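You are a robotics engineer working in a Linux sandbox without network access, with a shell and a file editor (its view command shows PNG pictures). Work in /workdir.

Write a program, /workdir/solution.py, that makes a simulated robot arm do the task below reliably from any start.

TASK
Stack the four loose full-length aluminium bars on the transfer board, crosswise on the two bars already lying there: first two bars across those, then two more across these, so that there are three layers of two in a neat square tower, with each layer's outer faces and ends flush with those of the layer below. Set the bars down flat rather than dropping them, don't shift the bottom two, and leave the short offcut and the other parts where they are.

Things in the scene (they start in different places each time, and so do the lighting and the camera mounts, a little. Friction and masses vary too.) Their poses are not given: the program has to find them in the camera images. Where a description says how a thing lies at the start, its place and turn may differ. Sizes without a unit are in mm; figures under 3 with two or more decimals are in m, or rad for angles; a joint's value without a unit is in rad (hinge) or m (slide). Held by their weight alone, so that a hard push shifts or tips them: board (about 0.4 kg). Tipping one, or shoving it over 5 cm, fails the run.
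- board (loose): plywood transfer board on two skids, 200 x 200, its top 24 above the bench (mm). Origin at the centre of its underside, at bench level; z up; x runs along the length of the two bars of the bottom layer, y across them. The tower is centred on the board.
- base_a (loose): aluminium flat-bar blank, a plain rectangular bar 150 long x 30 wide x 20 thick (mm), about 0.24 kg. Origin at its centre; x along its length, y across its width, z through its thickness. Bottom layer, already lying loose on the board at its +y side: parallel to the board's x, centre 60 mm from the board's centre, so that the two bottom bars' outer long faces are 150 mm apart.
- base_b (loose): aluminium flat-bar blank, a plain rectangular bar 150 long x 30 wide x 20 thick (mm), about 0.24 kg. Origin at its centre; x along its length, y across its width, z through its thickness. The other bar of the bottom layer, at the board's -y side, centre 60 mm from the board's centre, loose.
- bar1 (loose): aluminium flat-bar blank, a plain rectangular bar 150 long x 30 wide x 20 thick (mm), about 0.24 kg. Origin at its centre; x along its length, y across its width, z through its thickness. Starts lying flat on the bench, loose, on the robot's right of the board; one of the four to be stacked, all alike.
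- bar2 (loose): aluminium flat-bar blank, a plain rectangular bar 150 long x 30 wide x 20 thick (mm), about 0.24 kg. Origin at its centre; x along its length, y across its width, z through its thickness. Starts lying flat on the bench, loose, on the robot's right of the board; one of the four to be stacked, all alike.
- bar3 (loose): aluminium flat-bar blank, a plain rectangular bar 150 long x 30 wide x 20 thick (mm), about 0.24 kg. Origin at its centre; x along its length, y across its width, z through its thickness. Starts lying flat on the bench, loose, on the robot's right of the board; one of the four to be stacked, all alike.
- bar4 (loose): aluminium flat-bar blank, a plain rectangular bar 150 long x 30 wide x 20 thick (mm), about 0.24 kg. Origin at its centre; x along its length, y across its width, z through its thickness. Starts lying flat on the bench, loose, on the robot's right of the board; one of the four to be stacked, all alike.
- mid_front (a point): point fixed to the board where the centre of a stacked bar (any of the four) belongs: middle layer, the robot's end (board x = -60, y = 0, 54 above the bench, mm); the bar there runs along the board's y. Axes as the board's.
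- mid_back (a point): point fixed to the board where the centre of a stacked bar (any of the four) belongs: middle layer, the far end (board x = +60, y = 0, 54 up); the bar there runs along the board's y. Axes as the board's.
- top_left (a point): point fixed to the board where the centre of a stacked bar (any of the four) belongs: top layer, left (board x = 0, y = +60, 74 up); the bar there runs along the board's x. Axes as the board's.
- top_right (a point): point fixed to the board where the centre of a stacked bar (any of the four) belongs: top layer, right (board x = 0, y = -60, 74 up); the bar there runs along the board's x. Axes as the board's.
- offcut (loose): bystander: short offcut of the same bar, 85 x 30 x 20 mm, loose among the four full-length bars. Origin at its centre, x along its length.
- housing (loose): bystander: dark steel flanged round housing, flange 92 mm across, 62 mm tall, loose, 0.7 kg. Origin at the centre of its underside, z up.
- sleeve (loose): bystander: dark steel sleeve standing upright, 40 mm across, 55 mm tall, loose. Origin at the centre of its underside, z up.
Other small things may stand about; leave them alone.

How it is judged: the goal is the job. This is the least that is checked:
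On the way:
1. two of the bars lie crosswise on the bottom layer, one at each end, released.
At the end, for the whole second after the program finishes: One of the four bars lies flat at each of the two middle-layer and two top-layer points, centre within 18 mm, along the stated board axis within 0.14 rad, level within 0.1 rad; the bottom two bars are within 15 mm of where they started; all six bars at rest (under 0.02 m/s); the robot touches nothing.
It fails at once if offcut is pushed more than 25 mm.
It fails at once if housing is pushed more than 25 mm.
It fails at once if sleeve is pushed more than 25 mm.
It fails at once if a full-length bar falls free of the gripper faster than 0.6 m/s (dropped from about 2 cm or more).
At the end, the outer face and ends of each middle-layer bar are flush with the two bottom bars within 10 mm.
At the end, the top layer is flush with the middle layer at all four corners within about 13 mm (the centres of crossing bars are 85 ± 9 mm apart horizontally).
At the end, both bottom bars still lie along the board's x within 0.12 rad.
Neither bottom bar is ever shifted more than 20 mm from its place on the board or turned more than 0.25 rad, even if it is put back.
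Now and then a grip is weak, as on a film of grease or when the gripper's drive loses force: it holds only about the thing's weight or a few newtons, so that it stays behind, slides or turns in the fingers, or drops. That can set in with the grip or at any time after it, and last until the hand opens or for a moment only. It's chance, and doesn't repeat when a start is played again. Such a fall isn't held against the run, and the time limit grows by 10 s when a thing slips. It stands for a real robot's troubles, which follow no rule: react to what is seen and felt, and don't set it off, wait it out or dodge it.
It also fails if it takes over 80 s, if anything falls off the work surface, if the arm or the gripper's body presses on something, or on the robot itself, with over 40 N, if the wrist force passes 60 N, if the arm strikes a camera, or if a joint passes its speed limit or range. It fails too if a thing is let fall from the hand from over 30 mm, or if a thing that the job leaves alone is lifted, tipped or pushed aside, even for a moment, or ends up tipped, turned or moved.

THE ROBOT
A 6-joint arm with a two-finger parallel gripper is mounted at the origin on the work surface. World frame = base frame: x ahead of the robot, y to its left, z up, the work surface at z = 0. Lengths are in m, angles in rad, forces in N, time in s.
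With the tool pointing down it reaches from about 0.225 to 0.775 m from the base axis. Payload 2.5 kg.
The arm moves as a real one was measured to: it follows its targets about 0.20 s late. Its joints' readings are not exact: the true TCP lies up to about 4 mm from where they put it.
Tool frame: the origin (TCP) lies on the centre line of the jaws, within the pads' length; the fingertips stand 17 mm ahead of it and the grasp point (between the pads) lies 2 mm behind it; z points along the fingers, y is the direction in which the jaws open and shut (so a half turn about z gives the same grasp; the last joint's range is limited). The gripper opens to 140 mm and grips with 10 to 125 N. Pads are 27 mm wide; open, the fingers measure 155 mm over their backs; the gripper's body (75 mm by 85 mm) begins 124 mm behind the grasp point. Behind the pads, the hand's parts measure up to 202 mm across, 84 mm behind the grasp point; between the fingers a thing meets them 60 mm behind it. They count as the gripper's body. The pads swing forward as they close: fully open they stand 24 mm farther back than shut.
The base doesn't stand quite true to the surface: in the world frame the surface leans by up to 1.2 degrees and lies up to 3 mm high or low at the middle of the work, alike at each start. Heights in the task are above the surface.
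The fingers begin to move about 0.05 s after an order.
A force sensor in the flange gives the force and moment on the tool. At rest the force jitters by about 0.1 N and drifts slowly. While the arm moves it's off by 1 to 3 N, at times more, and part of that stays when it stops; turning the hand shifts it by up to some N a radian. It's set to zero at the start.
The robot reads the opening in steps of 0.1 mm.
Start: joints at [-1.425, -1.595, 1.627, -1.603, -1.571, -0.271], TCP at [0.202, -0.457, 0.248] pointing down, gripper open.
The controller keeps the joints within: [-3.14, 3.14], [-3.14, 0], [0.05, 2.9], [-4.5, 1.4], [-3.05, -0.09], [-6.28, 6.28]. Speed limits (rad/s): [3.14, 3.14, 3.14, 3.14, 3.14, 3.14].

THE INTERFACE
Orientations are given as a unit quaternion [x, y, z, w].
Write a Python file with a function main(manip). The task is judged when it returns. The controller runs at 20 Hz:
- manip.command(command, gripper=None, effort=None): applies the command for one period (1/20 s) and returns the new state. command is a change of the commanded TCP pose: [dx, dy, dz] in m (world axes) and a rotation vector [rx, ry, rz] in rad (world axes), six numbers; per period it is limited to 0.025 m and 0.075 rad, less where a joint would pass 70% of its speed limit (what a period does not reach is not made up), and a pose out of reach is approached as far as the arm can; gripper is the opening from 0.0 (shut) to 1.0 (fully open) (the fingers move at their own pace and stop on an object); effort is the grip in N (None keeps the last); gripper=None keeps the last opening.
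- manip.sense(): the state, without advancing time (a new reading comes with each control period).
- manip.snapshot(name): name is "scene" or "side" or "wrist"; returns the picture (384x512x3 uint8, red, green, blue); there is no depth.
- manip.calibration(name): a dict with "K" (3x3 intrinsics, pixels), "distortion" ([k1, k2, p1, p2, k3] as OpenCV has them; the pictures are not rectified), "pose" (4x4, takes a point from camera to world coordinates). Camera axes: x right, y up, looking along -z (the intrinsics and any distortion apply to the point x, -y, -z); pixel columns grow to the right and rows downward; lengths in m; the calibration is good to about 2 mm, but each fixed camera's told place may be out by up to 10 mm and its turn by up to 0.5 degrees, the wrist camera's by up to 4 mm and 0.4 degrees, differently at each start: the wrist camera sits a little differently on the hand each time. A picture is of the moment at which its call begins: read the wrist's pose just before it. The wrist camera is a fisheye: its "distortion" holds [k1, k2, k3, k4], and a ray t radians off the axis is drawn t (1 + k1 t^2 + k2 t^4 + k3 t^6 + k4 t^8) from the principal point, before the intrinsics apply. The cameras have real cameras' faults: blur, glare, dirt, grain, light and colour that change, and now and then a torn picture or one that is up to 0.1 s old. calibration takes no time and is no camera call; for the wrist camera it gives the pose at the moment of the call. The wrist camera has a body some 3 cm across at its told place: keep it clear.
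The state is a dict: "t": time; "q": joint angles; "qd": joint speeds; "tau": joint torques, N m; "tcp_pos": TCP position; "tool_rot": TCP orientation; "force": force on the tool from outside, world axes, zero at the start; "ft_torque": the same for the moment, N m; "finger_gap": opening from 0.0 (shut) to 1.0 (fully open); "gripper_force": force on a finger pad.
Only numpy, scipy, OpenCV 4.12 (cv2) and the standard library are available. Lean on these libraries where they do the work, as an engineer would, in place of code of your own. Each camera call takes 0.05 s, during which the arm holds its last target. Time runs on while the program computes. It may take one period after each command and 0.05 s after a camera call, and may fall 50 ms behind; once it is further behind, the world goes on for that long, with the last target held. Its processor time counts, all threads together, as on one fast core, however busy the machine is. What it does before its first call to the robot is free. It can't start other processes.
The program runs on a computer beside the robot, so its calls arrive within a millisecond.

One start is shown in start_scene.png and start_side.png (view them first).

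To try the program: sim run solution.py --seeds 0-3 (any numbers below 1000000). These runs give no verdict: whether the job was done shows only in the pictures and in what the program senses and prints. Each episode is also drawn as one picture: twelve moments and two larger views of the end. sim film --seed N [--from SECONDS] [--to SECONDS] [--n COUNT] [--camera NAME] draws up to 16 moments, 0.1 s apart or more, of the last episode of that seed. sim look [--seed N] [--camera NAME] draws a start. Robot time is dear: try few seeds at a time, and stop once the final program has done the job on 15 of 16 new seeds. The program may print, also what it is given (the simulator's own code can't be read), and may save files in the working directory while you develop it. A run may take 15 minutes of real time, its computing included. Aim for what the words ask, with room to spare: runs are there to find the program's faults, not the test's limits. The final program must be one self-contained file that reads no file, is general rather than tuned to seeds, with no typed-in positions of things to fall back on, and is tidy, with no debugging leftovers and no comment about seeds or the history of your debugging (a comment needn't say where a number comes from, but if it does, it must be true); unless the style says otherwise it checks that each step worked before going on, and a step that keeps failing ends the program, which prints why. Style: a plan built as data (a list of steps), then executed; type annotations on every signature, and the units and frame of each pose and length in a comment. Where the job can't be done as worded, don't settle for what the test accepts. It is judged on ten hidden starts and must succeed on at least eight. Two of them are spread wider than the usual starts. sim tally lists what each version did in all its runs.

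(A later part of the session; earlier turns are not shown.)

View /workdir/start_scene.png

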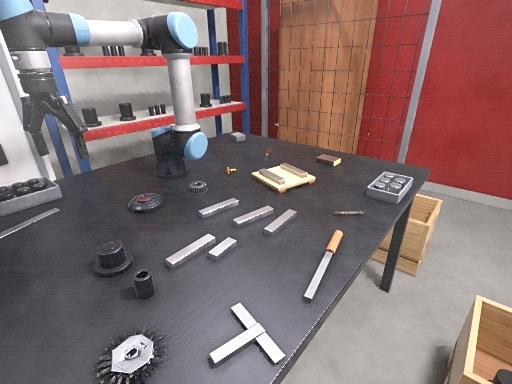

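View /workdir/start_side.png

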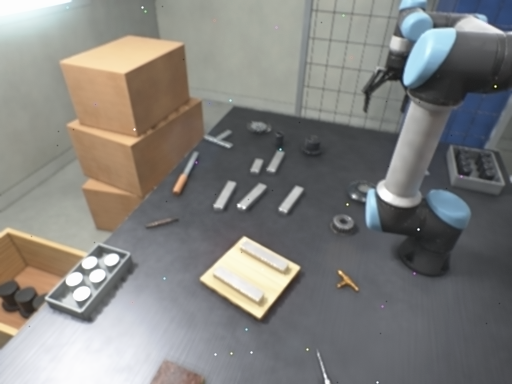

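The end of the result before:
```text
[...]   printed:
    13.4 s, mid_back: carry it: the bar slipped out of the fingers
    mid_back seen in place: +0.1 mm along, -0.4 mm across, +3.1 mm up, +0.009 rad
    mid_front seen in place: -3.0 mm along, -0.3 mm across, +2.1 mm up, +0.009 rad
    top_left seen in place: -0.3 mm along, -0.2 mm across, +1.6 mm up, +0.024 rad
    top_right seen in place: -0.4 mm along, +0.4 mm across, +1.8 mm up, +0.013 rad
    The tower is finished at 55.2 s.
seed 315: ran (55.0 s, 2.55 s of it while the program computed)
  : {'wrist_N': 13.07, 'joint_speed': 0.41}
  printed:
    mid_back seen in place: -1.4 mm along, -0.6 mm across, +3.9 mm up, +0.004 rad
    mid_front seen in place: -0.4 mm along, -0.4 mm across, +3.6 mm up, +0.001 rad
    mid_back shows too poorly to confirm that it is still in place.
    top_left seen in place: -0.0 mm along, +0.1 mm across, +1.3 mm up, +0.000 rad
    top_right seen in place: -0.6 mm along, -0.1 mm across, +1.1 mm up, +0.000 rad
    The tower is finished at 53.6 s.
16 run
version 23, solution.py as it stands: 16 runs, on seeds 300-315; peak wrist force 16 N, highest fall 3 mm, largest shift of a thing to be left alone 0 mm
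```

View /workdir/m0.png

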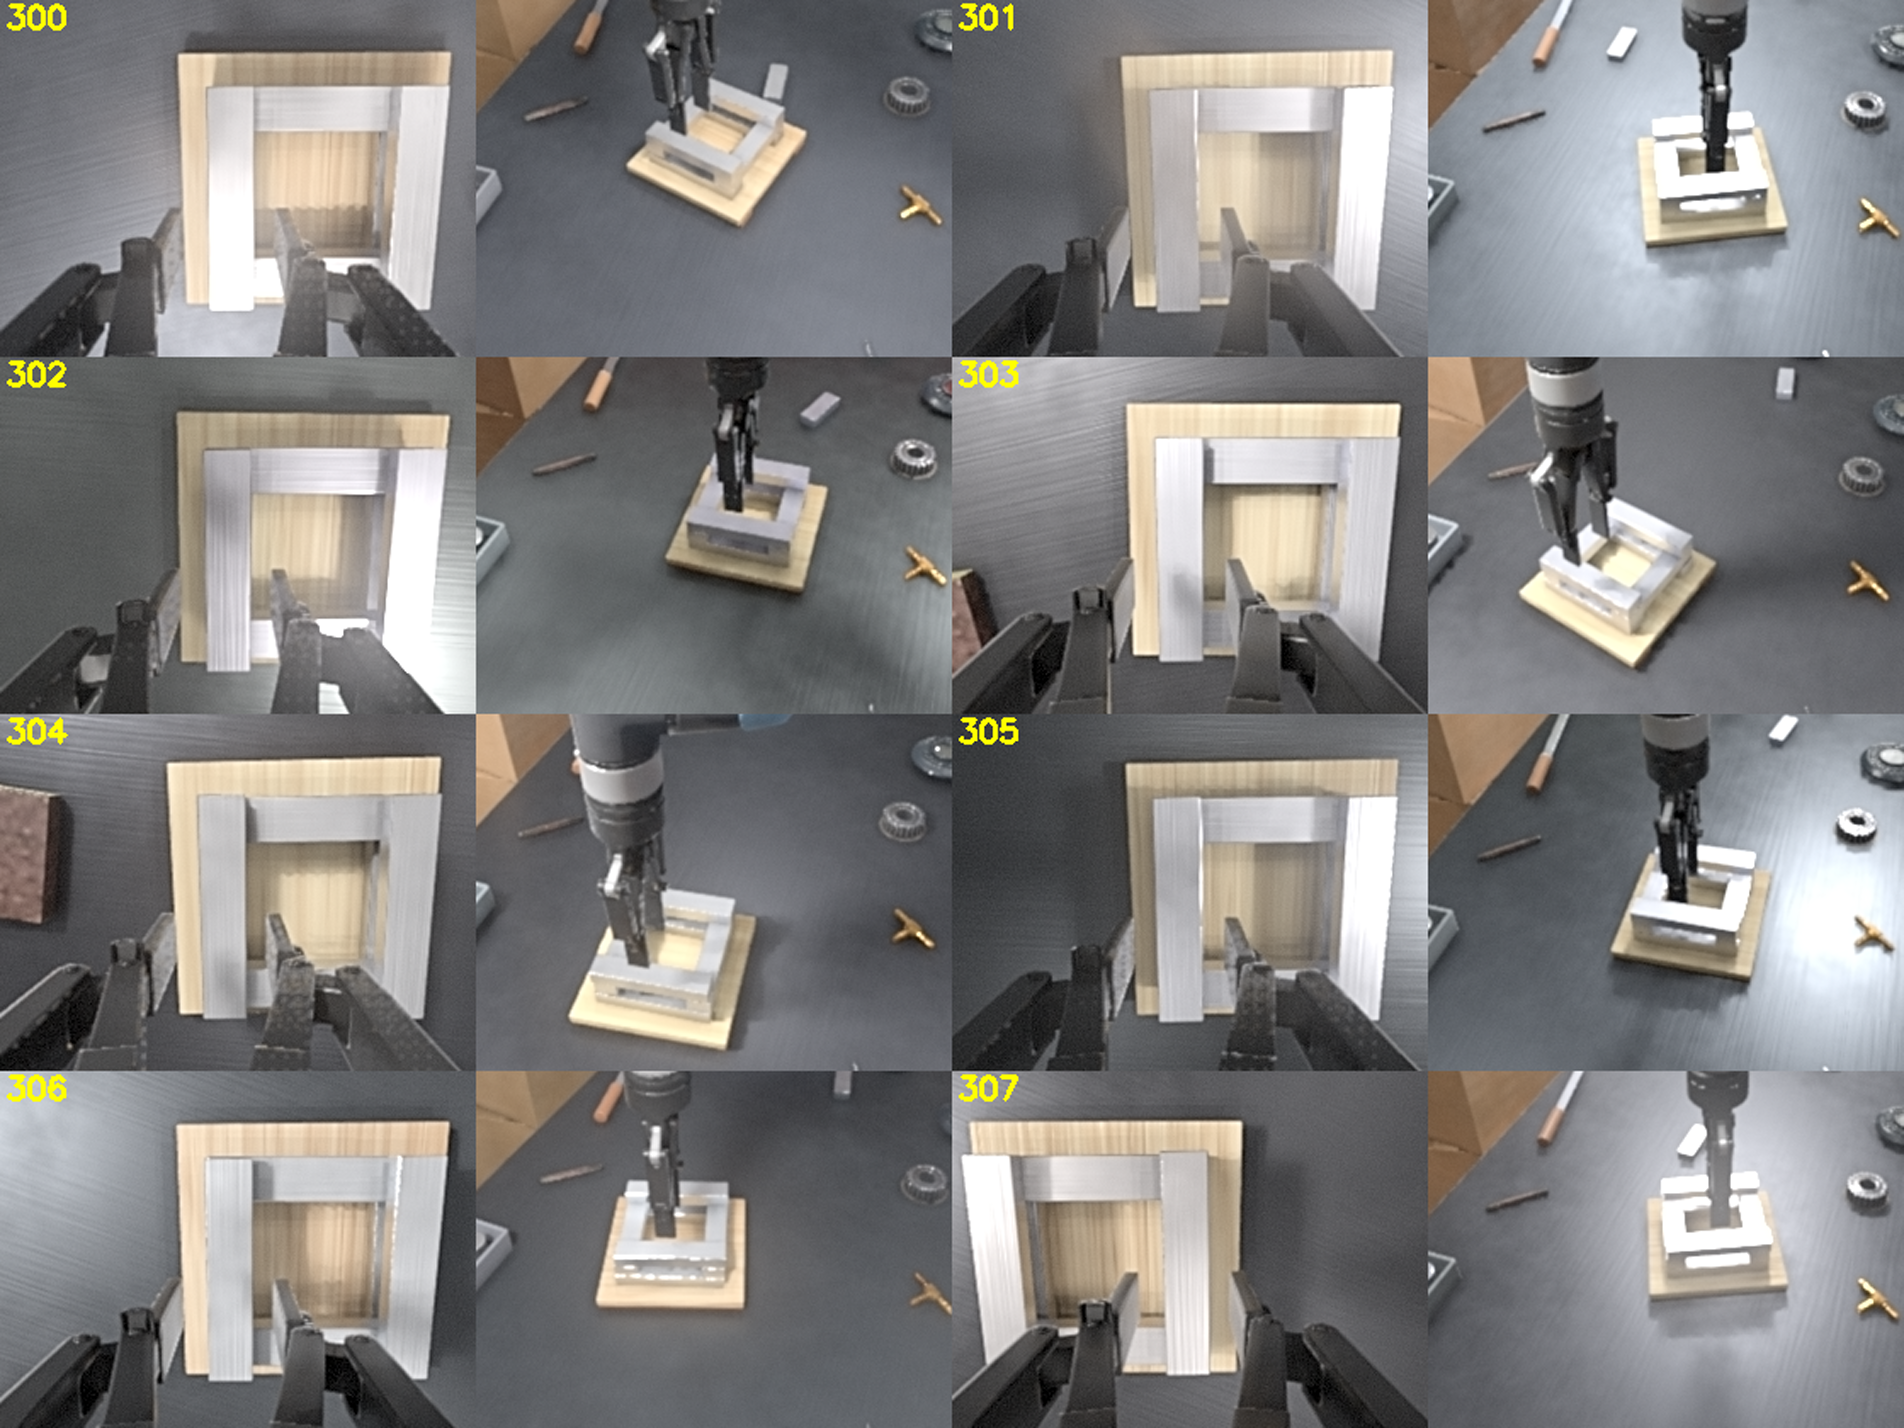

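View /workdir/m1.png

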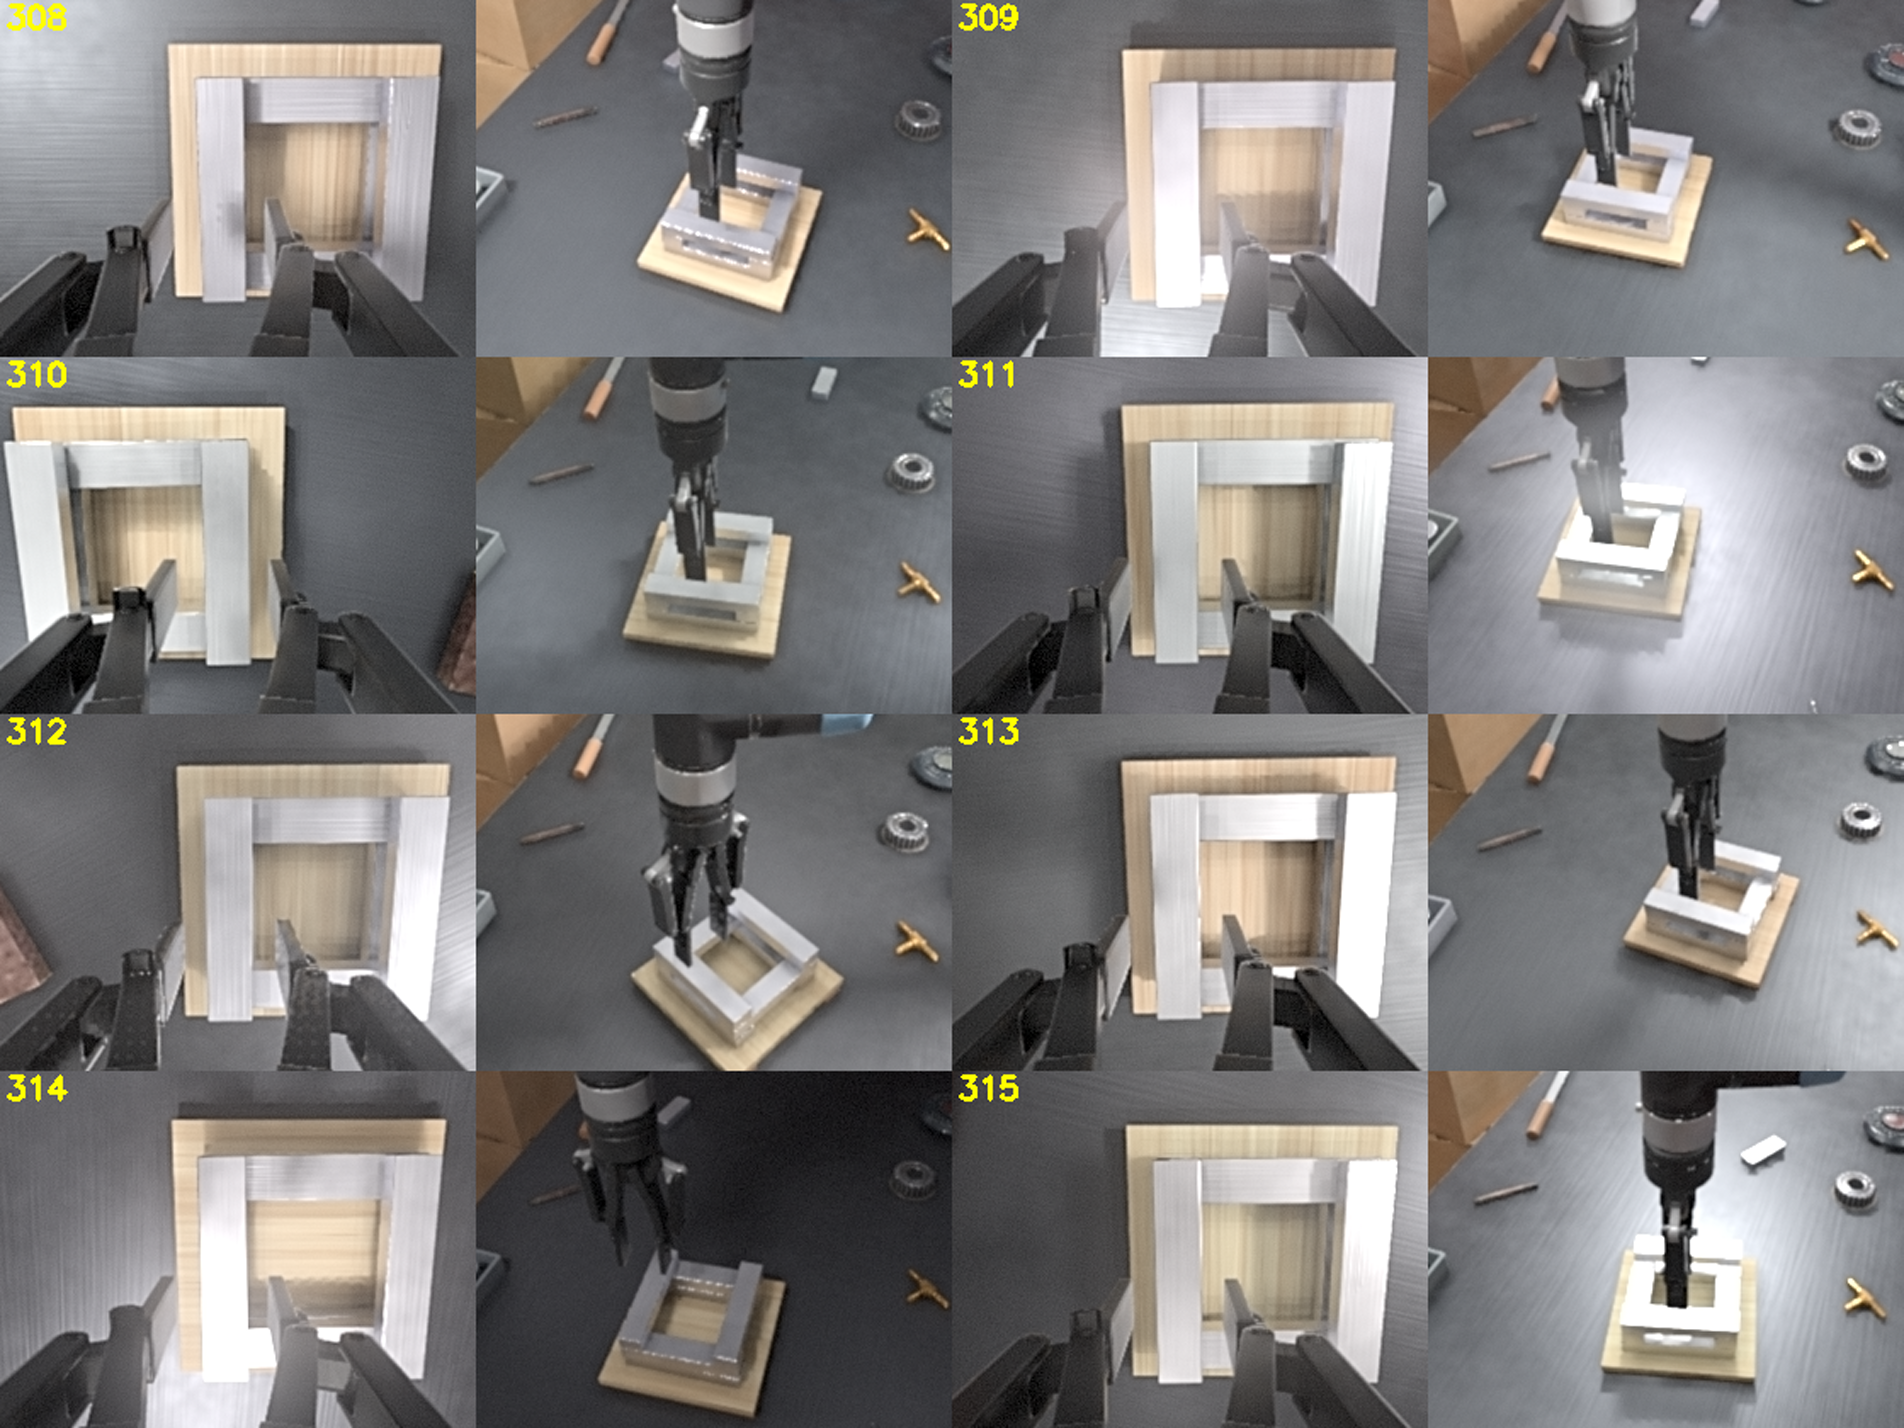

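```bash
cd /workdir; cat -n solution.py | sed -n 1,620p
```

```bash
cd /workdir; cat devhook.py show.py t5.py; ls data | tail -5; ls pics | grep 314
```

```text
     1	"""Stack four aluminium bars crosswise on the two that lie on the transfer board.
     2	
     3	The wrist camera surveys the bench. Box models are fitted to the edges in its
     4	pictures, which also calibrates the camera's mount and the lean of the bench.
     5	Each bar is then looked at closely, gripped, measured in the hand, set down by
     6	touch and measured again on the tower. A bar that slips out of the fingers is
     7	searched for, laid flat if need be, and taken up again.
     8	
     9	Units: m, rad, N, s; image lengths in px. A pose is a 4x4 matrix that takes
    10	points from a body's frame to the frame named in the comment beside it. Frames:
    11	  world  the robot's base
    12	  bench  the world, leaned and raised so that z = 0 is the work surface
    13	  board  centre of the board's underside, x along the bottom bars, z up
    14	  tool   the TCP, z along the fingers, y across the jaws
    15	  bar    centre of a bar, x along its length, z up as it lies
    16	"""
    17	from __future__ import annotations
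    18	
    19	from dataclasses import dataclass, field, replace
    20	from itertools import product
    21	from typing import Any, Callable, Sequence
    22	
    23	import cv2
    24	import numpy as np
    25	from scipy.optimize import least_squares
    26	from scipy.spatial.transform import Rotation
    27	
    28	Array = np.ndarray
    29	
    30	# Sizes, m.
    31	BAR = np.array([0.150, 0.030, 0.020])
    32	ON_EDGE = BAR[[0, 2, 1]]     # a bar that stands on a narrow face
    33	BOARD_SIDE = 0.200
    34	BOARD_TOP = 0.024
    35	ROW = 0.060                  # from the tower's axis to the centre of each bar
    36	OFFCUT = np.array([0.085, 0.030, 0.020])
    37	STROKE = 0.140               # the gripper's full opening
    38	FINGERTIP = 0.017            # ahead of the TCP, along the tool's z
    39	# A finger's outline: (out from the pad's face, back from the tip).
    40	FINGER = ((0, 0), (0.01, 0), (0.01, 0.015), (0.01, 0.03), (0.016, 0.045), (0.022, 0.06),
    41	          (0.029, 0.075), (0.036, 0.09), (0.046, 0.12), (0.055, 0.15))
    42	
    43	BLOOM = 0.5                  # px by which blur tends to widen a bright thing on each side
    44	
    45	# Weights of red, green and blue that make a thing brighter than its surroundings.
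    46	METAL_ON_BENCH = np.array([0.3, 0.4, 0.3], np.float32)
    47	METAL_ON_WOOD = np.array([-0.5, 0.0, 1.2], np.float32)
    48	WOOD_ON_BENCH = np.array([1.0, 0.5, -1.0], np.float32)
    49	
    50	# The part of the bench that is searched: x and y ranges, bench frame, and cell size, m.
    51	SEARCH_X, SEARCH_Y, CELL = (0.20, 0.90), (-0.62, 0.55), 0.0025
    52	WORK_MIDDLE = (0.52, 0.0)    # x, y about which the bench's lean is expressed, world, m
    53	
    54	
    55	# ---------------------------------------------------------------- geometry
    56	
    57	def pose(xyz: Sequence[float] = (0, 0, 0), rotvec: Sequence[float] = (0, 0, 0)) -> Array:
    58	    """Pose from a translation (m) and a rotation vector (rad)."""
    59	    result = np.eye(4)
    60	    result[:3, :3] = cv2.Rodrigues(np.asarray(rotvec, float))[0]
    61	    result[:3, 3] = xyz
    62	    return result
    63	
    64	
    65	def flat(x: float, y: float, z: float, yaw: float = 0.0) -> Array:
    66	    """Level pose at x, y, z (m), turned by yaw (rad) about z."""
    67	    return pose((x, y, z), (0, 0, yaw))
    68	
    69	
    70	def inv(matrix: Array) -> Array:
    71	    """The pose that undoes a pose."""
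    72	    return np.linalg.inv(matrix)
    73	
    74	
    75	def apply(matrix: Array, points: Array) -> Array:
    76	    """Points (m) of a body's frame, in the frame that its pose is given in."""
    77	    return points @ matrix[:3, :3].T + matrix[:3, 3]
    78	
    79	
    80	def rotvec_of(matrix: Array) -> Array:
    81	    """A pose's rotation vector, rad."""
    82	    return Rotation.from_matrix(matrix[:3, :3]).as_rotvec()
    83	
    84	
    85	def yaw_of(matrix: Array) -> float:
    86	    """The heading of a pose's x axis, rad."""
    87	    return float(np.arctan2(matrix[1, 0], matrix[0, 0]))
    88	
    89	
    90	# ------------------------------------------------------------------ vision
    91	
    92	@dataclass
    93	class View:
    94	    """One wrist picture and where it was taken from."""
    95	    image: Array             # float RGB
    96	    free: Array              # 1 where the hand does not hide the scene
    97	    tool: Array              # tool pose, world
    98	    camera: Array            # camera pose as told, tool frame, with x right, y down, z ahead
    99	    intrinsics: Array
   100	    distortion: Array
   101	
   102	    def eye(self, mount: Array) -> Array:
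   103	        """Camera pose, world; mount is the correction to the told pose, camera frame."""
   104	        return self.tool @ self.camera @ mount
   105	
   106	    def project(self, points: Array, mount: Array) -> Array:
   107	        """Pixels (px) of points (world, m)."""
   108	        rays = apply(inv(self.eye(mount)), points)
   109	        plane = rays[:, :2] / np.maximum(rays[:, 2:], 1e-3)
   110	        return cv2.fisheye.distortPoints(plane[None], self.intrinsics, self.distortion)[0]
   111	
   112	    def without(self, bars: Sequence[Array], mount: Array) -> View:
   113	        """The same view, with bars at these poses (world) masked out."""
   114	        corners = np.array(list(product((-0.5, 0, 0.5), (-0.5, 0.5), (-0.5, 0.5)))) * (BAR + 0.006)
   115	        free = self.free.copy()
   116	        for bar in bars:
   117	            outline = cv2.convexHull(self.project(apply(bar, corners), mount).astype(np.int32))
   118	            cv2.fillConvexPoly(free, outline, 0)
   119	        return replace(self, free=free)
   120	
   121	
   122	@dataclass(frozen=True)
   123	class Face:
   124	    """The rectangular top face of a box."""
   125	    length: float            # m, along the body's x
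   126	    width: float             # m, along the body's y
   127	    top: float               # height of the face in the body's frame, m
   128	    depth: float             # how far the box's sides reach down from it, m
   129	    colour: Array            # channel weights that bring the face out
   130	
   131	
   132	@dataclass
   133	class Edges:
   134	    """Places where the outline of a face was found in one view."""
   135	    view: View
   136	    points: Array            # on the outline, body frame, m
   137	    sides: Array             # 0 to 3: the +x, -x, +y or -y side
   138	    normals: Array           # outward, in the image
   139	    offsets: Array           # px: normal . pixel, of the edge found
   140	    sought: Array            # the number of places tried on each side
   141	
   142	    def residuals(self, body: Array, mount: Array) -> Array:
   143	        """How far (px) the edges found lie outside those of a body at this pose (world)."""
   144	        if not len(self.points):
   145	            return np.zeros(0)
   146	        pixels = self.view.project(apply(body, self.points), mount)
   147	        return self.offsets - np.sum(pixels * self.normals, axis=1)
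   148	
   149	
   150	BOARD = Face(BOARD_SIDE, BOARD_SIDE, BOARD_TOP, 0.012, WOOD_ON_BENCH)
   151	
   152	
   153	def bar_face(size: Array, colour: Array) -> Face:
   154	    """The top of a bar that lies with this size (m) along x, y and z."""
   155	    return Face(size[0], size[1], size[2] / 2, size[2], colour)
   156	
   157	
   158	def hand_mask(shape: Sequence[int], gap: float) -> Array:
   159	    """1 where the wrist picture is clear of the hand, at an opening of gap (m)."""
   160	    # Outline (px) of the left finger at openings of 63 and 140 mm; the right one mirrors it.
   161	    half = np.array([(206, 203), (208, 262), (192, 290), (200, 341), (250, 341), (250, 384),
   162	                     (0, 384), (0, 322), (105, 238), (150, 220), (178, 203)], float)
   163	    full = np.array([(150, 205), (152, 262), (135, 290), (175, 330), (250, 330), (250, 384),
   164	                     (0, 384), (0, 262), (20, 250), (60, 228), (115, 205)], float)
   165	    left = half + (full - half) * (gap - 0.063) / (STROKE - 0.063)
   166	    right = left * (-1, 1) + (494, 0)
   167	    right[6:8, 0] = shape[1]
   168	    mask = np.ones(shape[:2], np.uint8)
   169	    for outline in (left, right):
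   170	        cv2.fillPoly(mask, [np.round(outline).astype(np.int32)], 0)
   171	    return mask
   172	
   173	
   174	def sample(image: Array, pixels: Array) -> Array:
   175	    """The image's values at an (n, m, 2) array of pixels; zero outside it."""
   176	    return cv2.remap(image, pixels.astype(np.float32), None, cv2.INTER_LINEAR)
   177	
   178	
   179	def find_edges(view: View, face: Face, body: Array, mount: Array, reach: float) -> Edges:
   180	    """Look for a face's outline within reach (m) of where its pose (world) puts it.
   181	
   182	    Sides whose flank shows in the picture are left out, since the flank's upper and
   183	    lower edges cannot be told apart.
   184	    """
   185	    half = np.array([face.length, face.width, 0.0]) / 2
   186	    points, outward, sides = [], [], []
   187	    for side, (axis, sign) in enumerate(((0, 1), (0, -1), (1, 1), (1, -1))):
   188	        span = half[1 - axis] - 0.006
   189	        for along in np.linspace(-span, span, max(4, round(span / 0.006))):
   190	            points.append(np.eye(3)[axis] * sign * half[axis] + np.eye(3)[1 - axis] * along)
   191	            outward.append(np.eye(3)[axis] * sign)
   192	            sides.append(side)
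   193	    points = np.array(points) + (0, 0, face.top)
   194	    outward, sides = np.array(outward), np.array(sides)
   195	
   196	    def pixels_of(shift: Array) -> Array:
   197	        return view.project(apply(body, points + shift), mount)
   198	
   199	    pixels = pixels_of(np.zeros(3))
   200	    tangents = pixels_of(np.cross((0, 0, 1e-3), outward)) - pixels
   201	    tangents /= np.linalg.norm(tangents, axis=1, keepdims=True) + 1e-9
   202	    normals = tangents[:, ::-1] * (1, -1)
   203	    scale = np.sum((pixels_of(outward * 1e-3) - pixels) * normals, axis=1) / 1e-3  # px per m
   204	    normals *= np.sign(scale)[:, None]
   205	    flank = np.sum((pixels_of(np.array([0, 0, -face.depth])) - pixels) * normals, axis=1)
   206	
   207	    pitch = 0.5              # px between the samples of a profile
   208	    count = int(max(2.0, reach * np.median(np.abs(scale))) / pitch) + 2
   209	    steps = np.arange(-count, count + 1) * pitch
   210	    grid = pixels[:, None] + normals[:, None] * steps[:, None]
   211	    free = sample(view.free, grid)
   212	    burnt_out = sample(view.image, grid).min(axis=(1, 2)) > 0.93 * view.image[::4, ::4].max()
   213	    usable = (flank < 1.0) & (free[:, count - 3:count + 4].min(axis=1) > 0) & ~burnt_out
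   214	    profile = np.mean([sample(view.image, grid + tangents[:, None] * k) @ face.colour
   215	                       for k in (-2.5, -1.25, 0, 1.25, 2.5)], axis=0)
   216	    fall = -np.gradient(cv2.GaussianBlur(profile, (7, 1), 1.2), pitch, axis=1) * free
   217	    nearness = 1 - 0.4 * (steps / steps[-1]) ** 2
   218	    best = np.argmax((fall * nearness)[:, 1:-1], axis=1) + 1
   219	    before, peak, after = (fall[np.arange(len(best)), best + k] for k in (-1, 0, 1))
   220	    curve = np.minimum(before - 2 * peak + after, -1e-6)
   221	    shift = 0.5 * (before - after) / curve
   222	    found = usable & (peak > 1.5) & (np.abs(shift) < 2.0)
   223	    offsets = np.sum(pixels * normals, axis=1) + steps[best] + shift * pitch
   224	    return Edges(view, points[found], sides[found], normals[found], offsets[found],
   225	                 np.bincount(sides[usable], minlength=4))
   226	
   227	
   228	def solve(residuals: Callable[[Array], Array], start: Array, sigmas: Array) -> Array:
   229	    """Robust fit of parameters to residuals (px), with zero-mean priors of given sigmas."""
   230	    def cost(scaled: Array) -> Array:
   231	        errors = residuals(scaled * sigmas)
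   232	        return np.concatenate([errors / (1 + (errors / 0.8) ** 2) ** 0.3, 0.7 * scaled])
   233	    return least_squares(cost, start / sigmas, method="lm", ftol=1e-3, xtol=1e-4).x * sigmas
   234	
   235	
   236	@dataclass
   237	class Fit:
   238	    """A body's pose as fitted to pictures."""
   239	    body: Array              # pose, world
   240	    support: Array           # for each side, the share of its outline that was found
   241	    overall: float           # the same for the whole outline
   242	    weakest: float           # the least support of a side that was in view
   243	
   244	    def sure(self, share: float = 0.55) -> bool:
   245	        """Whether enough was found to fix the pose both lengthwise and across."""
   246	        return min(self.overall, self.support[:2].max(), self.support[2:].max()) >= share
   247	
   248	    def whole(self) -> bool:
   249	        """Whether all four sides were clearly seen."""
   250	        return bool(self.support.min() > 0.6)
   251	
   252	
   253	def fit_body(views: Sequence[View], face: Face, guess: Array, mount: Array,
   254	             sigmas: Sequence[float], reaches: Sequence[float] = (0.008, 0.003)) -> Fit:
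   255	    """Refine a guessed pose (world), looking for edges within each of reaches (m) in turn.
   256	
   257	    sigmas say how far the guess may be out: x, y, z (m) and three turns (rad), body frame.
   258	    """
   259	    def placed(params: Array) -> Array:
   260	        return guess @ pose(params[:3], params[3:6])
   261	
   262	    def errors(params: Array) -> Array:
   263	        body = placed(params)
   264	        return np.concatenate([e.residuals(body, mount) for e in edges]) - BLOOM - params[6]
   265	
   266	    params = np.zeros(7)
   267	    for reach in reaches:
   268	        edges = [find_edges(view, face, placed(params), mount, reach) for view in views]
   269	        params = solve(errors, params, np.array([*sigmas, BLOOM]))
   270	    edges = [find_edges(view, face, placed(params), mount, 0.005) for view in views]
   271	    sides = np.concatenate([e.sides for e in edges])
   272	    agreed = np.bincount(sides[np.abs(errors(params)) < 1.2], minlength=4)
   273	    sought = np.sum([e.sought for e in edges], axis=0)
   274	    support = agreed / np.maximum(sought, 3)
   275	    return Fit(placed(params), support, agreed.sum() / max(sought.sum(), 10),
   276	               support[sought >= 3].min(initial=1.0))
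   277	
   278	
   279	def calibrate(views: Sequence[View], bodies: Sequence[tuple[Face, Array]],
   280	              ) -> tuple[Array, Array, list[Array]]:
   281	    """Fit the camera's mount, the bench and bodies lying on it (poses, bench frame) together.
   282	
   283	    Returns the mount's correction, the bench's pose and the bodies' poses (both world).
   284	    """
   285	    def unpack(params: Array) -> tuple[Array, Array, list[Array]]:
< truncated lines 286-349 >
...ur(turned[..., 1], (int(half_l * 0.6) | 1, 1)))
   350	        margin = int(half_l) + 2
   351	        inner = size - 2 * margin
   352	        parts = []
   353	        for (dx, dy), axis, sign in pieces:
   354	            col, row = margin + round(dx), margin + round(dy)
   355	            parts.append(across[axis][row:row + inner, col:col + inner] * sign)
   356	        score = 0.5 * (np.min(parts, axis=0) + np.mean(parts, axis=0))
   357	        peaks = (score > 0.2) & (score >= cv2.dilate(score, np.ones((9, 9))))
   358	        for row, col in zip(*np.nonzero(peaks)):
   359	            x, y = to_map @ (col + margin, row + margin, 1) * CELL + (xs[0], ys[0])
   360	            hits.append((float(score[row, col]), x, y, yaw))
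   361	    kept: list[tuple[float, float, float, float]] = []
   362	    for hit in sorted(hits, reverse=True):
   363	        seen = [apply(inv(flat(x, y, 0, yaw)), np.array([hit[1], hit[2], 0]))
   364	                for _, x, y, yaw in kept]
   365	        if all(abs(p[0]) > length * 0.6 or abs(p[1]) > width * 0.8 for p in seen):
   366	            kept.append(hit)
   367	    return kept
   368	
   369	
   370	# ------------------------------------------------------------------- robot
   371	
   372	RATE = 20                    # control periods per second
   373	SPEED, TURN_SPEED, ACCELERATION = 0.45, 1.4, 2.0     # m/s, rad/s, m/s^2
   374	CARRY_SPEED = 0.30           # m/s; slower, so that a bar that slips out knocks less hard
   375	TOUCH_SPEED = 0.009          # m/s
   376	UNLOADED_FORCE, TOUCH_FORCE, KNOCK_FORCE = 2.0, 6.5, 10.0    # N, against the motion
   377	CARRY_EFFORT, SEAT_EFFORT = 45.0, 15.0               # N; gripped lightly, a bar swivels flat
   378	DOWN = pose(rotvec=(np.pi, 0, 0))                    # the tool, pointing down on a level frame
   379	
   380	
   381	class StepFailed(Exception):
   382	    """A step of the plan did not have the effect it should."""
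   383	
   384	
   385	class Blocked(StepFailed):
   386	    """Something stood firmly in the hand's way."""
   387	
   388	
   389	def between(start: Array, goal: Array, share: float, bow: Array) -> Array:
   390	    """The pose a share of the way from start to goal, on a path bowed by bow (world, m)."""
   391	    result = pose(rotvec=rotvec_of(goal @ inv(start)) * share) @ start
   392	    result[:3, 3] = (start[:3, 3] + (goal[:3, 3] - start[:3, 3]) * share
   393	                     + 4 * share * (1 - share) * bow)
   394	    return result
   395	
   396	
   397	class Robot:
   398	    """The arm, the gripper and the wrist camera. Poses are the tool's, in the world."""
   399	
   400	    def __init__(self, manip: Any) -> None:
   401	        self.manip = manip
   402	        self.state = manip.sense()
   403	        self.target = self.tool()    # commanded pose, world
   404	        self.least_gap = -np.inf     # m; closing past it means that the bar has left the hand
   405	
   406	    def tool(self) -> Array:
   407	        """The tool's pose as last sensed, world."""
   408	        return pose(self.state["tcp_pos"], Rotation.from_quat(self.state["tool_rot"]).as_rotvec())
   409	
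   410	    def gap(self) -> float:
   411	        """The opening, m."""
   412	        return self.state["finger_gap"] * STROKE
   413	
   414	    def end_on(self, bar: Array, usual: float = -np.pi / 2) -> Array:
   415	        """Of a bar's two like poses (world), the one for the hand to turn to.
   416	
   417	        The choice draws the hand back towards a usual yaw (rad). The present yaw is taken
   418	        from the joints, whole turns included, so that the wrist cannot wind up.
   419	        """
   420	        present = self.state["q"][0] - self.state["q"][5]
   421	        return facing(bar, (present + usual) / 2)
   422	
   423	    def step(self, target: Array, opening: float | None = None,
   424	             effort: float | None = None) -> None:
   425	        """Command a pose, and an opening (m) and effort (N) if given, for one period."""
   426	        change = np.r_[target[:3, 3] - self.target[:3, 3], rotvec_of(target @ inv(self.target))]
   427	        self.state = self.manip.command(
   428	            change, gripper=None if opening is None else opening / STROKE, effort=effort)
   429	        self.target = target
   430	        if self.gap() < self.least_gap:
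   431	            self.least_gap = -np.inf
   432	            raise StepFailed("the bar slipped out of the fingers")
   433	
   434	    def stop(self) -> None:
   435	        """Take back the part of the motion that the lagging arm has not yet made."""
   436	        back = self.tool()[:3, 3] - self.target[:3, 3]
   437	        self.step(pose(back * min(1.0, 0.024 / (np.linalg.norm(back) + 1e-9))) @ self.target)
   438	
   439	    def settle(self, check: Callable[[], None] = lambda: None) -> None:
   440	        """Wait until the arm is still."""
   441	        for period in range(RATE):
   442	            self.step(self.target)
   443	            check()
   444	            if period >= 2 and np.abs(self.state["qd"]).max() < 0.012:
   445	                return
   446	
   447	    def glide(self, goal: Array, speed: float = SPEED, bow: Sequence[float] = (0, 0, 0),
   448	              check: Callable[[], None] = lambda: None) -> None:
   449	        """Command a smooth path to goal at up to speed (m/s), without waiting for the arm."""
   450	        start, bow = self.target, np.asarray(bow, float)
   451	        length = np.linalg.norm(goal[:3, 3] - start[:3, 3]) + 1.5 * np.linalg.norm(bow)
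   452	        angle = np.linalg.norm(rotvec_of(goal @ inv(start)))
   453	        duration = max(1.5 * length / speed, 1.5 * angle / TURN_SPEED,
   454	                       np.sqrt(6 * max(length, 0.15 * angle) / ACCELERATION))
   455	        for u in np.linspace(0, 1, int(duration * RATE) + 2)[1:]:
   456	            self.step(between(start, goal, u * u * (3 - 2 * u), bow))
   457	            check()
   458	
   459	    def move(self, goal: Array, speed: float = SPEED, bow: Sequence[float] = (0, 0, 0)) -> None:
   460	        """Go to goal through free space at up to speed (m/s), bowed by bow (world, m); stop."""
   461	        for _ in range(2):
   462	            self.glide(goal, speed, bow)
   463	            self.settle()
   464	            miss = inv(goal) @ self.tool()
   465	            if np.linalg.norm(miss[:3, 3]) < 0.002 and np.linalg.norm(rotvec_of(miss)) < 0.01:
   466	                return
   467	            self.target, bow = self.tool(), (0, 0, 0)
   468	        raise StepFailed("the arm cannot reach its goal")
   469	
   470	    def advance(self, goal: Array, speed: float) -> None:
   471	        """Go to goal at up to speed (m/s); fail if anything stands firmly in the way."""
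   472	        resting = np.array(self.state["force"])
   473	        way = goal[:3, 3] - self.target[:3, 3]
   474	        way /= np.linalg.norm(way) + 1e-9
   475	
   476	        def check() -> None:
   477	            if (resting - self.state["force"]) @ way > KNOCK_FORCE:
   478	                self.stop()
   479	                raise Blocked("the hand met something in its way")
   480	        self.glide(goal, speed, check=check)
   481	        self.settle(check)
   482	
   483	    def touch_down(self, travel: float, hanging: float) -> bool:
   484	        """Creep down by up to travel (m); tell whether the held bar came to rest on something.
   485	
   486	        hanging is the upward force (N) that was read while the bar hung free.
   487	        """
   488	        for _ in range(int(travel / TOUCH_SPEED * RATE) + 4):
   489	            self.step(flat(0, 0, -TOUCH_SPEED / RATE) @ self.target)
   490	            if self.state["force"][2] - hanging > TOUCH_FORCE:
   491	                self.stop()
   492	                return True
   493	        # A weak grip passes on no firm push, but the bar's weight still comes off the hand.
   494	        return bool(self.state["force"][2] - hanging > UNLOADED_FORCE)
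   495	
   496	    def fingers(self, opening: float, effort: float | None = None) -> None:
   497	        """Send the fingers to an opening (m) and wait until they stop."""
   498	        self.least_gap = -np.inf
   499	        for period in range(RATE):
   500	            before = self.gap()
   501	            self.step(self.target, opening, effort)
   502	            if period >= 2 and abs(self.gap() - before) < 0.0005:
   503	                return
   504	
   505	    def look(self) -> View:
   506	        """Take a wrist picture; the arm should be still."""
   507	        self.state = self.manip.sense()
   508	        told = self.manip.calibration("wrist")
   509	        image = self.manip.snapshot("wrist").astype(np.float32)
   510	        camera = inv(self.tool()) @ np.asarray(told["pose"]) @ np.diag([1.0, -1, -1, 1])
   511	        return View(image, hand_mask(image.shape, self.gap()), self.tool(), camera,
   512	                    np.asarray(told["K"], float), np.asarray(told["distortion"], float))
   513	
   514	
   515	# --------------------------------------------------------------------- job
   516	
   517	# Heights of the TCP above the bench, m.
   518	SURVEY_HEIGHT, SEARCH_HEIGHT, TRAVEL_HEIGHT = 0.28, 0.20, 0.118
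   519	STANDOFF = 0.08              # m from a stacked bar up to the TCP, for a look at it
   520	OVER_BYSTANDERS = 0.074      # m above the bench, for the underside of a lifted bar
   521	CLEARANCE = 0.020            # m kept under a carried bar, more than it can slide in the fingers
   522	OPENING = 0.048              # m, for going round a bar
   523	BITE, SHALLOW_BITE = 0.016, 0.010    # m by which the fingertips reach below a bar's top
   524	HEIGHT_DOUBT = 0.0055        # m above its expected seat from which a bar is lowered by touch
   525	FINGER_ROOM = 0.0025         # m kept between the fingers and anything but the bar
   526	REACH = (0.30, 0.77)         # m from the base axis, for the TCP
   527	WRIST_REACH = (0.33, 0.85)   # m from the base axis, for the wrist while the hand leans
   528	WRIST = 0.33                 # m from the TCP back to the wrist
   529	LEAN = 0.84                  # rad; a bar on edge topples once it leans by 0.59
   530	TRIES = 4                    # failures of one step that end the program
   531	
   532	# How far a stacked bar may miss its slot: along its x, y and z (m), and in turn (rad).
   533	FLUSH, SQUARE = (0.004, 0.004, 0.008), 0.04
   534	KNOCKED = 0.006              # m out of its slot that a less certain look must show
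   535	
   536	# Where the survey's pictures are taken: x, y (m) and yaw (rad) of the tool, world.
   537	SURVEY = ((0.53, -0.30, -1.57), (0.53, -0.07, -1.57), (0.53, 0.16, -1.57), (0.47, 0.28, 0.0))
   538	SECOND_SURVEY = ((0.40, 0.26, 0.0), (0.60, 0.00, 0.0), (0.40, -0.10, 0.0), (0.54, -0.33, -0.5))
   539	# Where a search's pictures are taken: the TCP ahead of and beside the missing bar, m.
   540	SEARCH_SPOTS = ((0.0, 0.0), (-0.07, 0.07), (-0.07, -0.07))
   541	
   542	# How far a guessed pose may be out: x, y, z (m), then turns about x, y, z (rad), body frame.
   543	SETTLED = (0.002, 0.002, 0.0007, 0.001, 0.001, 0.02)
   544	LYING = (0.01, 0.01, 0.0015, 0.003, 0.003, 0.1)
   545	GRIPPED = (0.004, 0.003, 0.0005, 0.002, 0.003, 0.02)
   546	SLIPPED = (0.015, 0.001, 0.006, 0.005, 0.15, 0.01)
   547	FALLEN = (0.02, 0.02, 0.015, 0.08, 0.25, 0.2)
   548	
   549	Box = tuple[Array, Array]    # pose of the centre (world) and size (m)
   550	
   551	
   552	@dataclass(frozen=True)
   553	class Slot:
   554	    """A bar's place in the tower."""
   555	    name: str
   556	    place: Array             # pose of the bar, board frame
   557	
   558	
   559	def layer_height(layer: int) -> float:
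   560	    """Height (m) of the bars' centres in a layer, counted from 0, above the bench."""
   561	    return BOARD_TOP + (layer + 0.5) * BAR[2]
   562	
   563	
   564	BOTTOM = (Slot("base_a", flat(0, ROW, layer_height(0))),
   565	          Slot("base_b", flat(0, -ROW, layer_height(0))))
   566	LAYERS = ((Slot("mid_back", flat(ROW, 0, layer_height(1), np.pi / 2)),
   567	           Slot("mid_front", flat(-ROW, 0, layer_height(1), np.pi / 2))),
   568	          (Slot("top_left", flat(0, ROW, layer_height(2))),
   569	           Slot("top_right", flat(0, -ROW, layer_height(2)))))
   570	LOOSE_BARS = sum(len(layer) for layer in LAYERS)
   571	
   572	
   573	def facing(bar: Array, yaw: float) -> Array:
   574	    """Of a bar's two like poses, end for end, the one that points nearer to yaw (rad)."""
   575	    return bar if np.cos(yaw_of(bar) - yaw) >= 0 else bar @ flat(0, 0, 0, np.pi)
   576	
   577	
   578	def levelled(shift: Array) -> Array:
   579	    """The part of a change of pose (in any frame) that lies in the x-y plane."""
   580	    return flat(*shift[:2, 3], 0, yaw_of(shift))
   581	
   582	
   583	def describe(miss: Array) -> str:
   584	    """In words, how a bar at a pose (its slot's frame) misses the slot."""
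   585	    return (f"{miss[0, 3] * 1000:+.1f} mm along, {miss[1, 3] * 1000:+.1f} mm across, "
   586	            f"{miss[2, 3] * 1000:+.1f} mm up, {yaw_of(miss):+.3f} rad")
   587	
   588	
   589	def apart(first: Array, second: Array) -> float:
   590	    """Horizontal distance (m) between two poses in one frame."""
   591	    return float(np.linalg.norm(first[:2, 3] - second[:2, 3]))
   592	
   593	
   594	def in_line(first: Array, second: Array, along: float, above: float) -> bool:
   595	    """Whether two bar poses in one frame share a line, within along (m) and above (m)."""
   596	    gap = facing(inv(second) @ first, 0.0)
   597	    return bool(np.all(np.abs(gap[:3, 3]) < (along, 0.015, above)) and abs(yaw_of(gap)) < 0.2)
   598	
   599	
   600	def skin(box: Array, size: Array) -> Array:
   601	    """Points (m) spread over a box of a size (m), in the frame of its pose."""
   602	    shares = product(np.linspace(-0.5, 0.5, 13), (-0.5, 0, 0.5), (-0.5, 0, 0.5))
   603	    return apply(box, np.array(list(shares)) * size)
   604	
   605	
   606	def finger_points(tool: Array, opening: float) -> Array:
   607	    """Points (world, m) on the outside of the fingers, at a tool pose (world) and opening (m)."""
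   608	    return apply(tool, np.array([(x, side * (opening / 2 + out), FINGERTIP - back)
   609	                                 for x, side, (out, back)
   610	                                 in product((-0.014, 0, 0.014), (-1, 1), FINGER)]))
   611	
   612	
   613	def distances(points: Array, boxes: Sequence[Box]) -> Array:
   614	    """Distance (m) of each point (world) from the nearest of the boxes; negative inside."""
   615	    nearest = np.full(len(points), np.inf)
   616	    for box, size in boxes:
   617	        beyond = np.abs(apply(inv(box), points)) - size / 2
   618	        nearest = np.minimum(nearest, np.linalg.norm(np.maximum(beyond, 0), axis=1)
   619	                             + np.minimum(beyond.max(axis=1), 0))
   620	    return nearest
```

```text


# ---- development hook
import pickle, traceback
np.set_printoptions(precision=2,suppress=True,linewidth=200)
_main=main; _fit=fit_body; _look=Robot.look
REC=[];IDS={};DROPS={};NOW=[None]
def fit_body(views,face,guess,mount,sigmas,reaches=(0.008,0.003)):
    f=_fit(views,face,guess,mount,sigmas,reaches)
    import sys
    d=inv(guess)@f.body
    REC.append(('fit',sys._getframe(1).f_code.co_name,NOW[0].sense()['t'],[IDS[id(v.image)] for v in views],face.__dict__,guess,mount,sigmas,f.body,f.support,f.overall))
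    return f
def look(self):
    v=_look(self);IDS[id(v.image)]=len(REC);d=dict(v.__dict__);d['image']=v.image.astype('u1');REC.append(('view',self.state['t'],d));return v
Robot.look=look
GOAL=[None];CUR=[None];_det=Job.carry
def det(self,slot):
    GOAL[0]=self.slot_pose(slot);CUR[0]=slot.name
    try: return _det(self,slot)
    finally: GOAL[0]=None
Job.carry=det
_ff=Job.find_fallen
def ff(self,views):
    st={k:v for k,v in self.__dict__.items() if k not in('robot','views')}
    REC.append(('search',NOW[0].sense()['t'],[IDS[id(v.image)] for v in views],pickle.loads(pickle.dumps(st))))
    r=_ff(self,views);save()
    if r: print('FOUND',(inv(self.board)@r[0])[:3,3]*1e3,np.degrees(Rotation.from_matrix((inv(self.board)@r[0])[:3,:3]).as_euler('xyz')),r[1]*1e3,'tower',[np.r_[b[:2,3]*1e3,np.degrees(yaw_of(b))].round(1) for b in self.tower.values()])
    return r
Job.find_fallen=ff
class M:
    def __init__(s,m): s.m=m;s.log=[];s.held=0;s.grips=0;s.force=0
    def __getattr__(s,k): return getattr(s.m,k)
    def command(s,c,gripper=None,effort=None):
        if gripper==0.0 and effort and not s.held: s.grips+=1;s.held=1;s.p0=s.m.sense()['tcp_pos']
        elif gripper: s.held=0
        if s.held and GOAL[0] is not None and CUR[0] in DROPS:
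            p=s.m.sense()['tcp_pos']
            if np.linalg.norm(p[:2]-GOAL[0][:2,3])<DROPS[CUR[0]]:
                print('INJECT',s.m.sense()['t'],p*1e3);del DROPS[CUR[0]];s.force=3
        if s.force:
            s.force-=1;gripper=0.3 if s.force else 0.0
        r=s.m.command(c,gripper=gripper,effort=effort);s.log.append(r);return r
def save():
    k=int(abs(NOW[0].calibration('scene')['pose'][0][3])*1e5)
    pickle.dump((REC,NOW[0].log),open('data/r_%d.pkl'%k,'wb'))
_pd=Job.put_down
def pd(self,place,opening):
    want=(place@inv(self.held))[2,3];play=self.play
    _pd(self,place,opening)
    print('   contact %+.1f play %.0f'%((self.robot.tool()[2,3]-want)*1e3,play*1e3))
Job.put_down=pd
def main(m):
    w=M(m);NOW[0]=w
    try: _main(w)
    except Exception: traceback.print_exc(file=__import__('sys').stdout)
    k=int(abs(m.calibration('scene')['pose'][0][3])*1e5);print('id',k)
    pickle.dump((REC,w.log),open('data/r_%d.pkl'%k,'wb'))
import sys,pickle
from solution import *
np.set_printoptions(precision=2,suppress=True,linewidth=200)
REC,log=pickle.load(open(f'data/r_{sys.argv[1]}.pkl','rb'))
t0,t1=(float(sys.argv[2]),float(sys.argv[3])) if len(sys.argv)>2 else (0,999)
ims={}
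for i,r in enumerate(REC):
    if r[0]=='view' and t0<=r[1]<=t1:
        ims[i]=np.clip(r[2]['image']*1.35,0,255).astype('u1');cv2.putText(ims[i],'%.1f'%r[1],(5,20),0,.7,(255,255,0),2)
    if r[0]=='fit' and t0<=r[2]<=t1:
        _,who,t,vs,face,g,mount,sig,b,sup,ov=r;d=inv(g)@b
        print('%5.1f %-14s'%(t,who),'B' if face['length']>.19 else 'b',d[:3,3]*1e3,np.degrees(rotvec_of(d)),sup,round(ov,2),b[:3,3]*1e3)
        for k in vs:
            if k in ims:
                v=View(**{a:x for a,x in REC[k][2].items() if a!='_id'});l,w=face['length']/2,face['width']/2
                c=np.array([(l,w),(-l,w),(-l,-w),(l,-w),(l,w)]);P=np.vstack([np.linspace(c[j],c[j+1],12) for j in range(4)])
                px=v.project(apply(b,np.c_[P,np.full(len(P),face['top'])]),mount)
                for q in px:
                    if np.abs(q).max()<2000: cv2.circle(ims[k],tuple(np.round(q).astype(int)),1,(0,255,0) if Fit(b,sup,ov,1).sure() else (255,0,0),-1)
L=list(ims.values())[:16]
while len(L)%4:L.append(L[0]*0)
cv2.imwrite('m.png',np.vstack([np.hstack(L[i:i+4]) for i in range(0,len(L),4)])[...,::-1])
import pickle,glob
from solution import *
np.set_printoptions(precision=2,suppress=True,linewidth=200)
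for f in sorted(glob.glob('data/r_*')):
    REC,log=pickle.load(open(f,'rb'));V=[]
    for r in REC:
        if r[0]=='view' and len(V)<5:
            d=dict(r[2]);d.pop('_id',0);d['image']=d['image'].astype('f4');V.append(View(**d))
    xs,ys=np.arange(*SEARCH_X,CELL),np.arange(*SEARCH_Y,CELL);I=np.eye(4)
    W=find_rectangles(outline_map(V[:4],I,flat(0,0,.024),WOOD_ON_BENCH,xs,ys),xs,ys,.2,.2)
    g=outline_map(V,I,flat(0,0,.02),METAL_ON_BENCH,xs,ys)
    ok=lambda h:np.hypot(h[1],h[2])<.82 and np.abs(apply(inv(flat(W[0][1],W[0][2],0,W[0][3])),np.array([h[1],h[2],0]))).max()>.1
    B=[h for h in find_rectangles(g,xs,ys,.15,.03) if ok(h)];O=[h for h in find_rectangles(g,xs,ys,.085,.03) if ok(h)]
    print(f[7:13],np.array([h[0] for h in W[:2]]),np.array(W[0][1:3]),np.array([h[0] for h in B[:6]]),np.array([h[0] for h in O[:2]]),'ymin %.2f rmax %.2f'%(min(h[2] for h in B[:4]),max(np.hypot(*h[1:3]) for h in B[:4])))
r_112590.pkl
r_112899.pkl
r_113147.pkl
r_113905.pkl
r_113982.pkl
film_94_314.png
```

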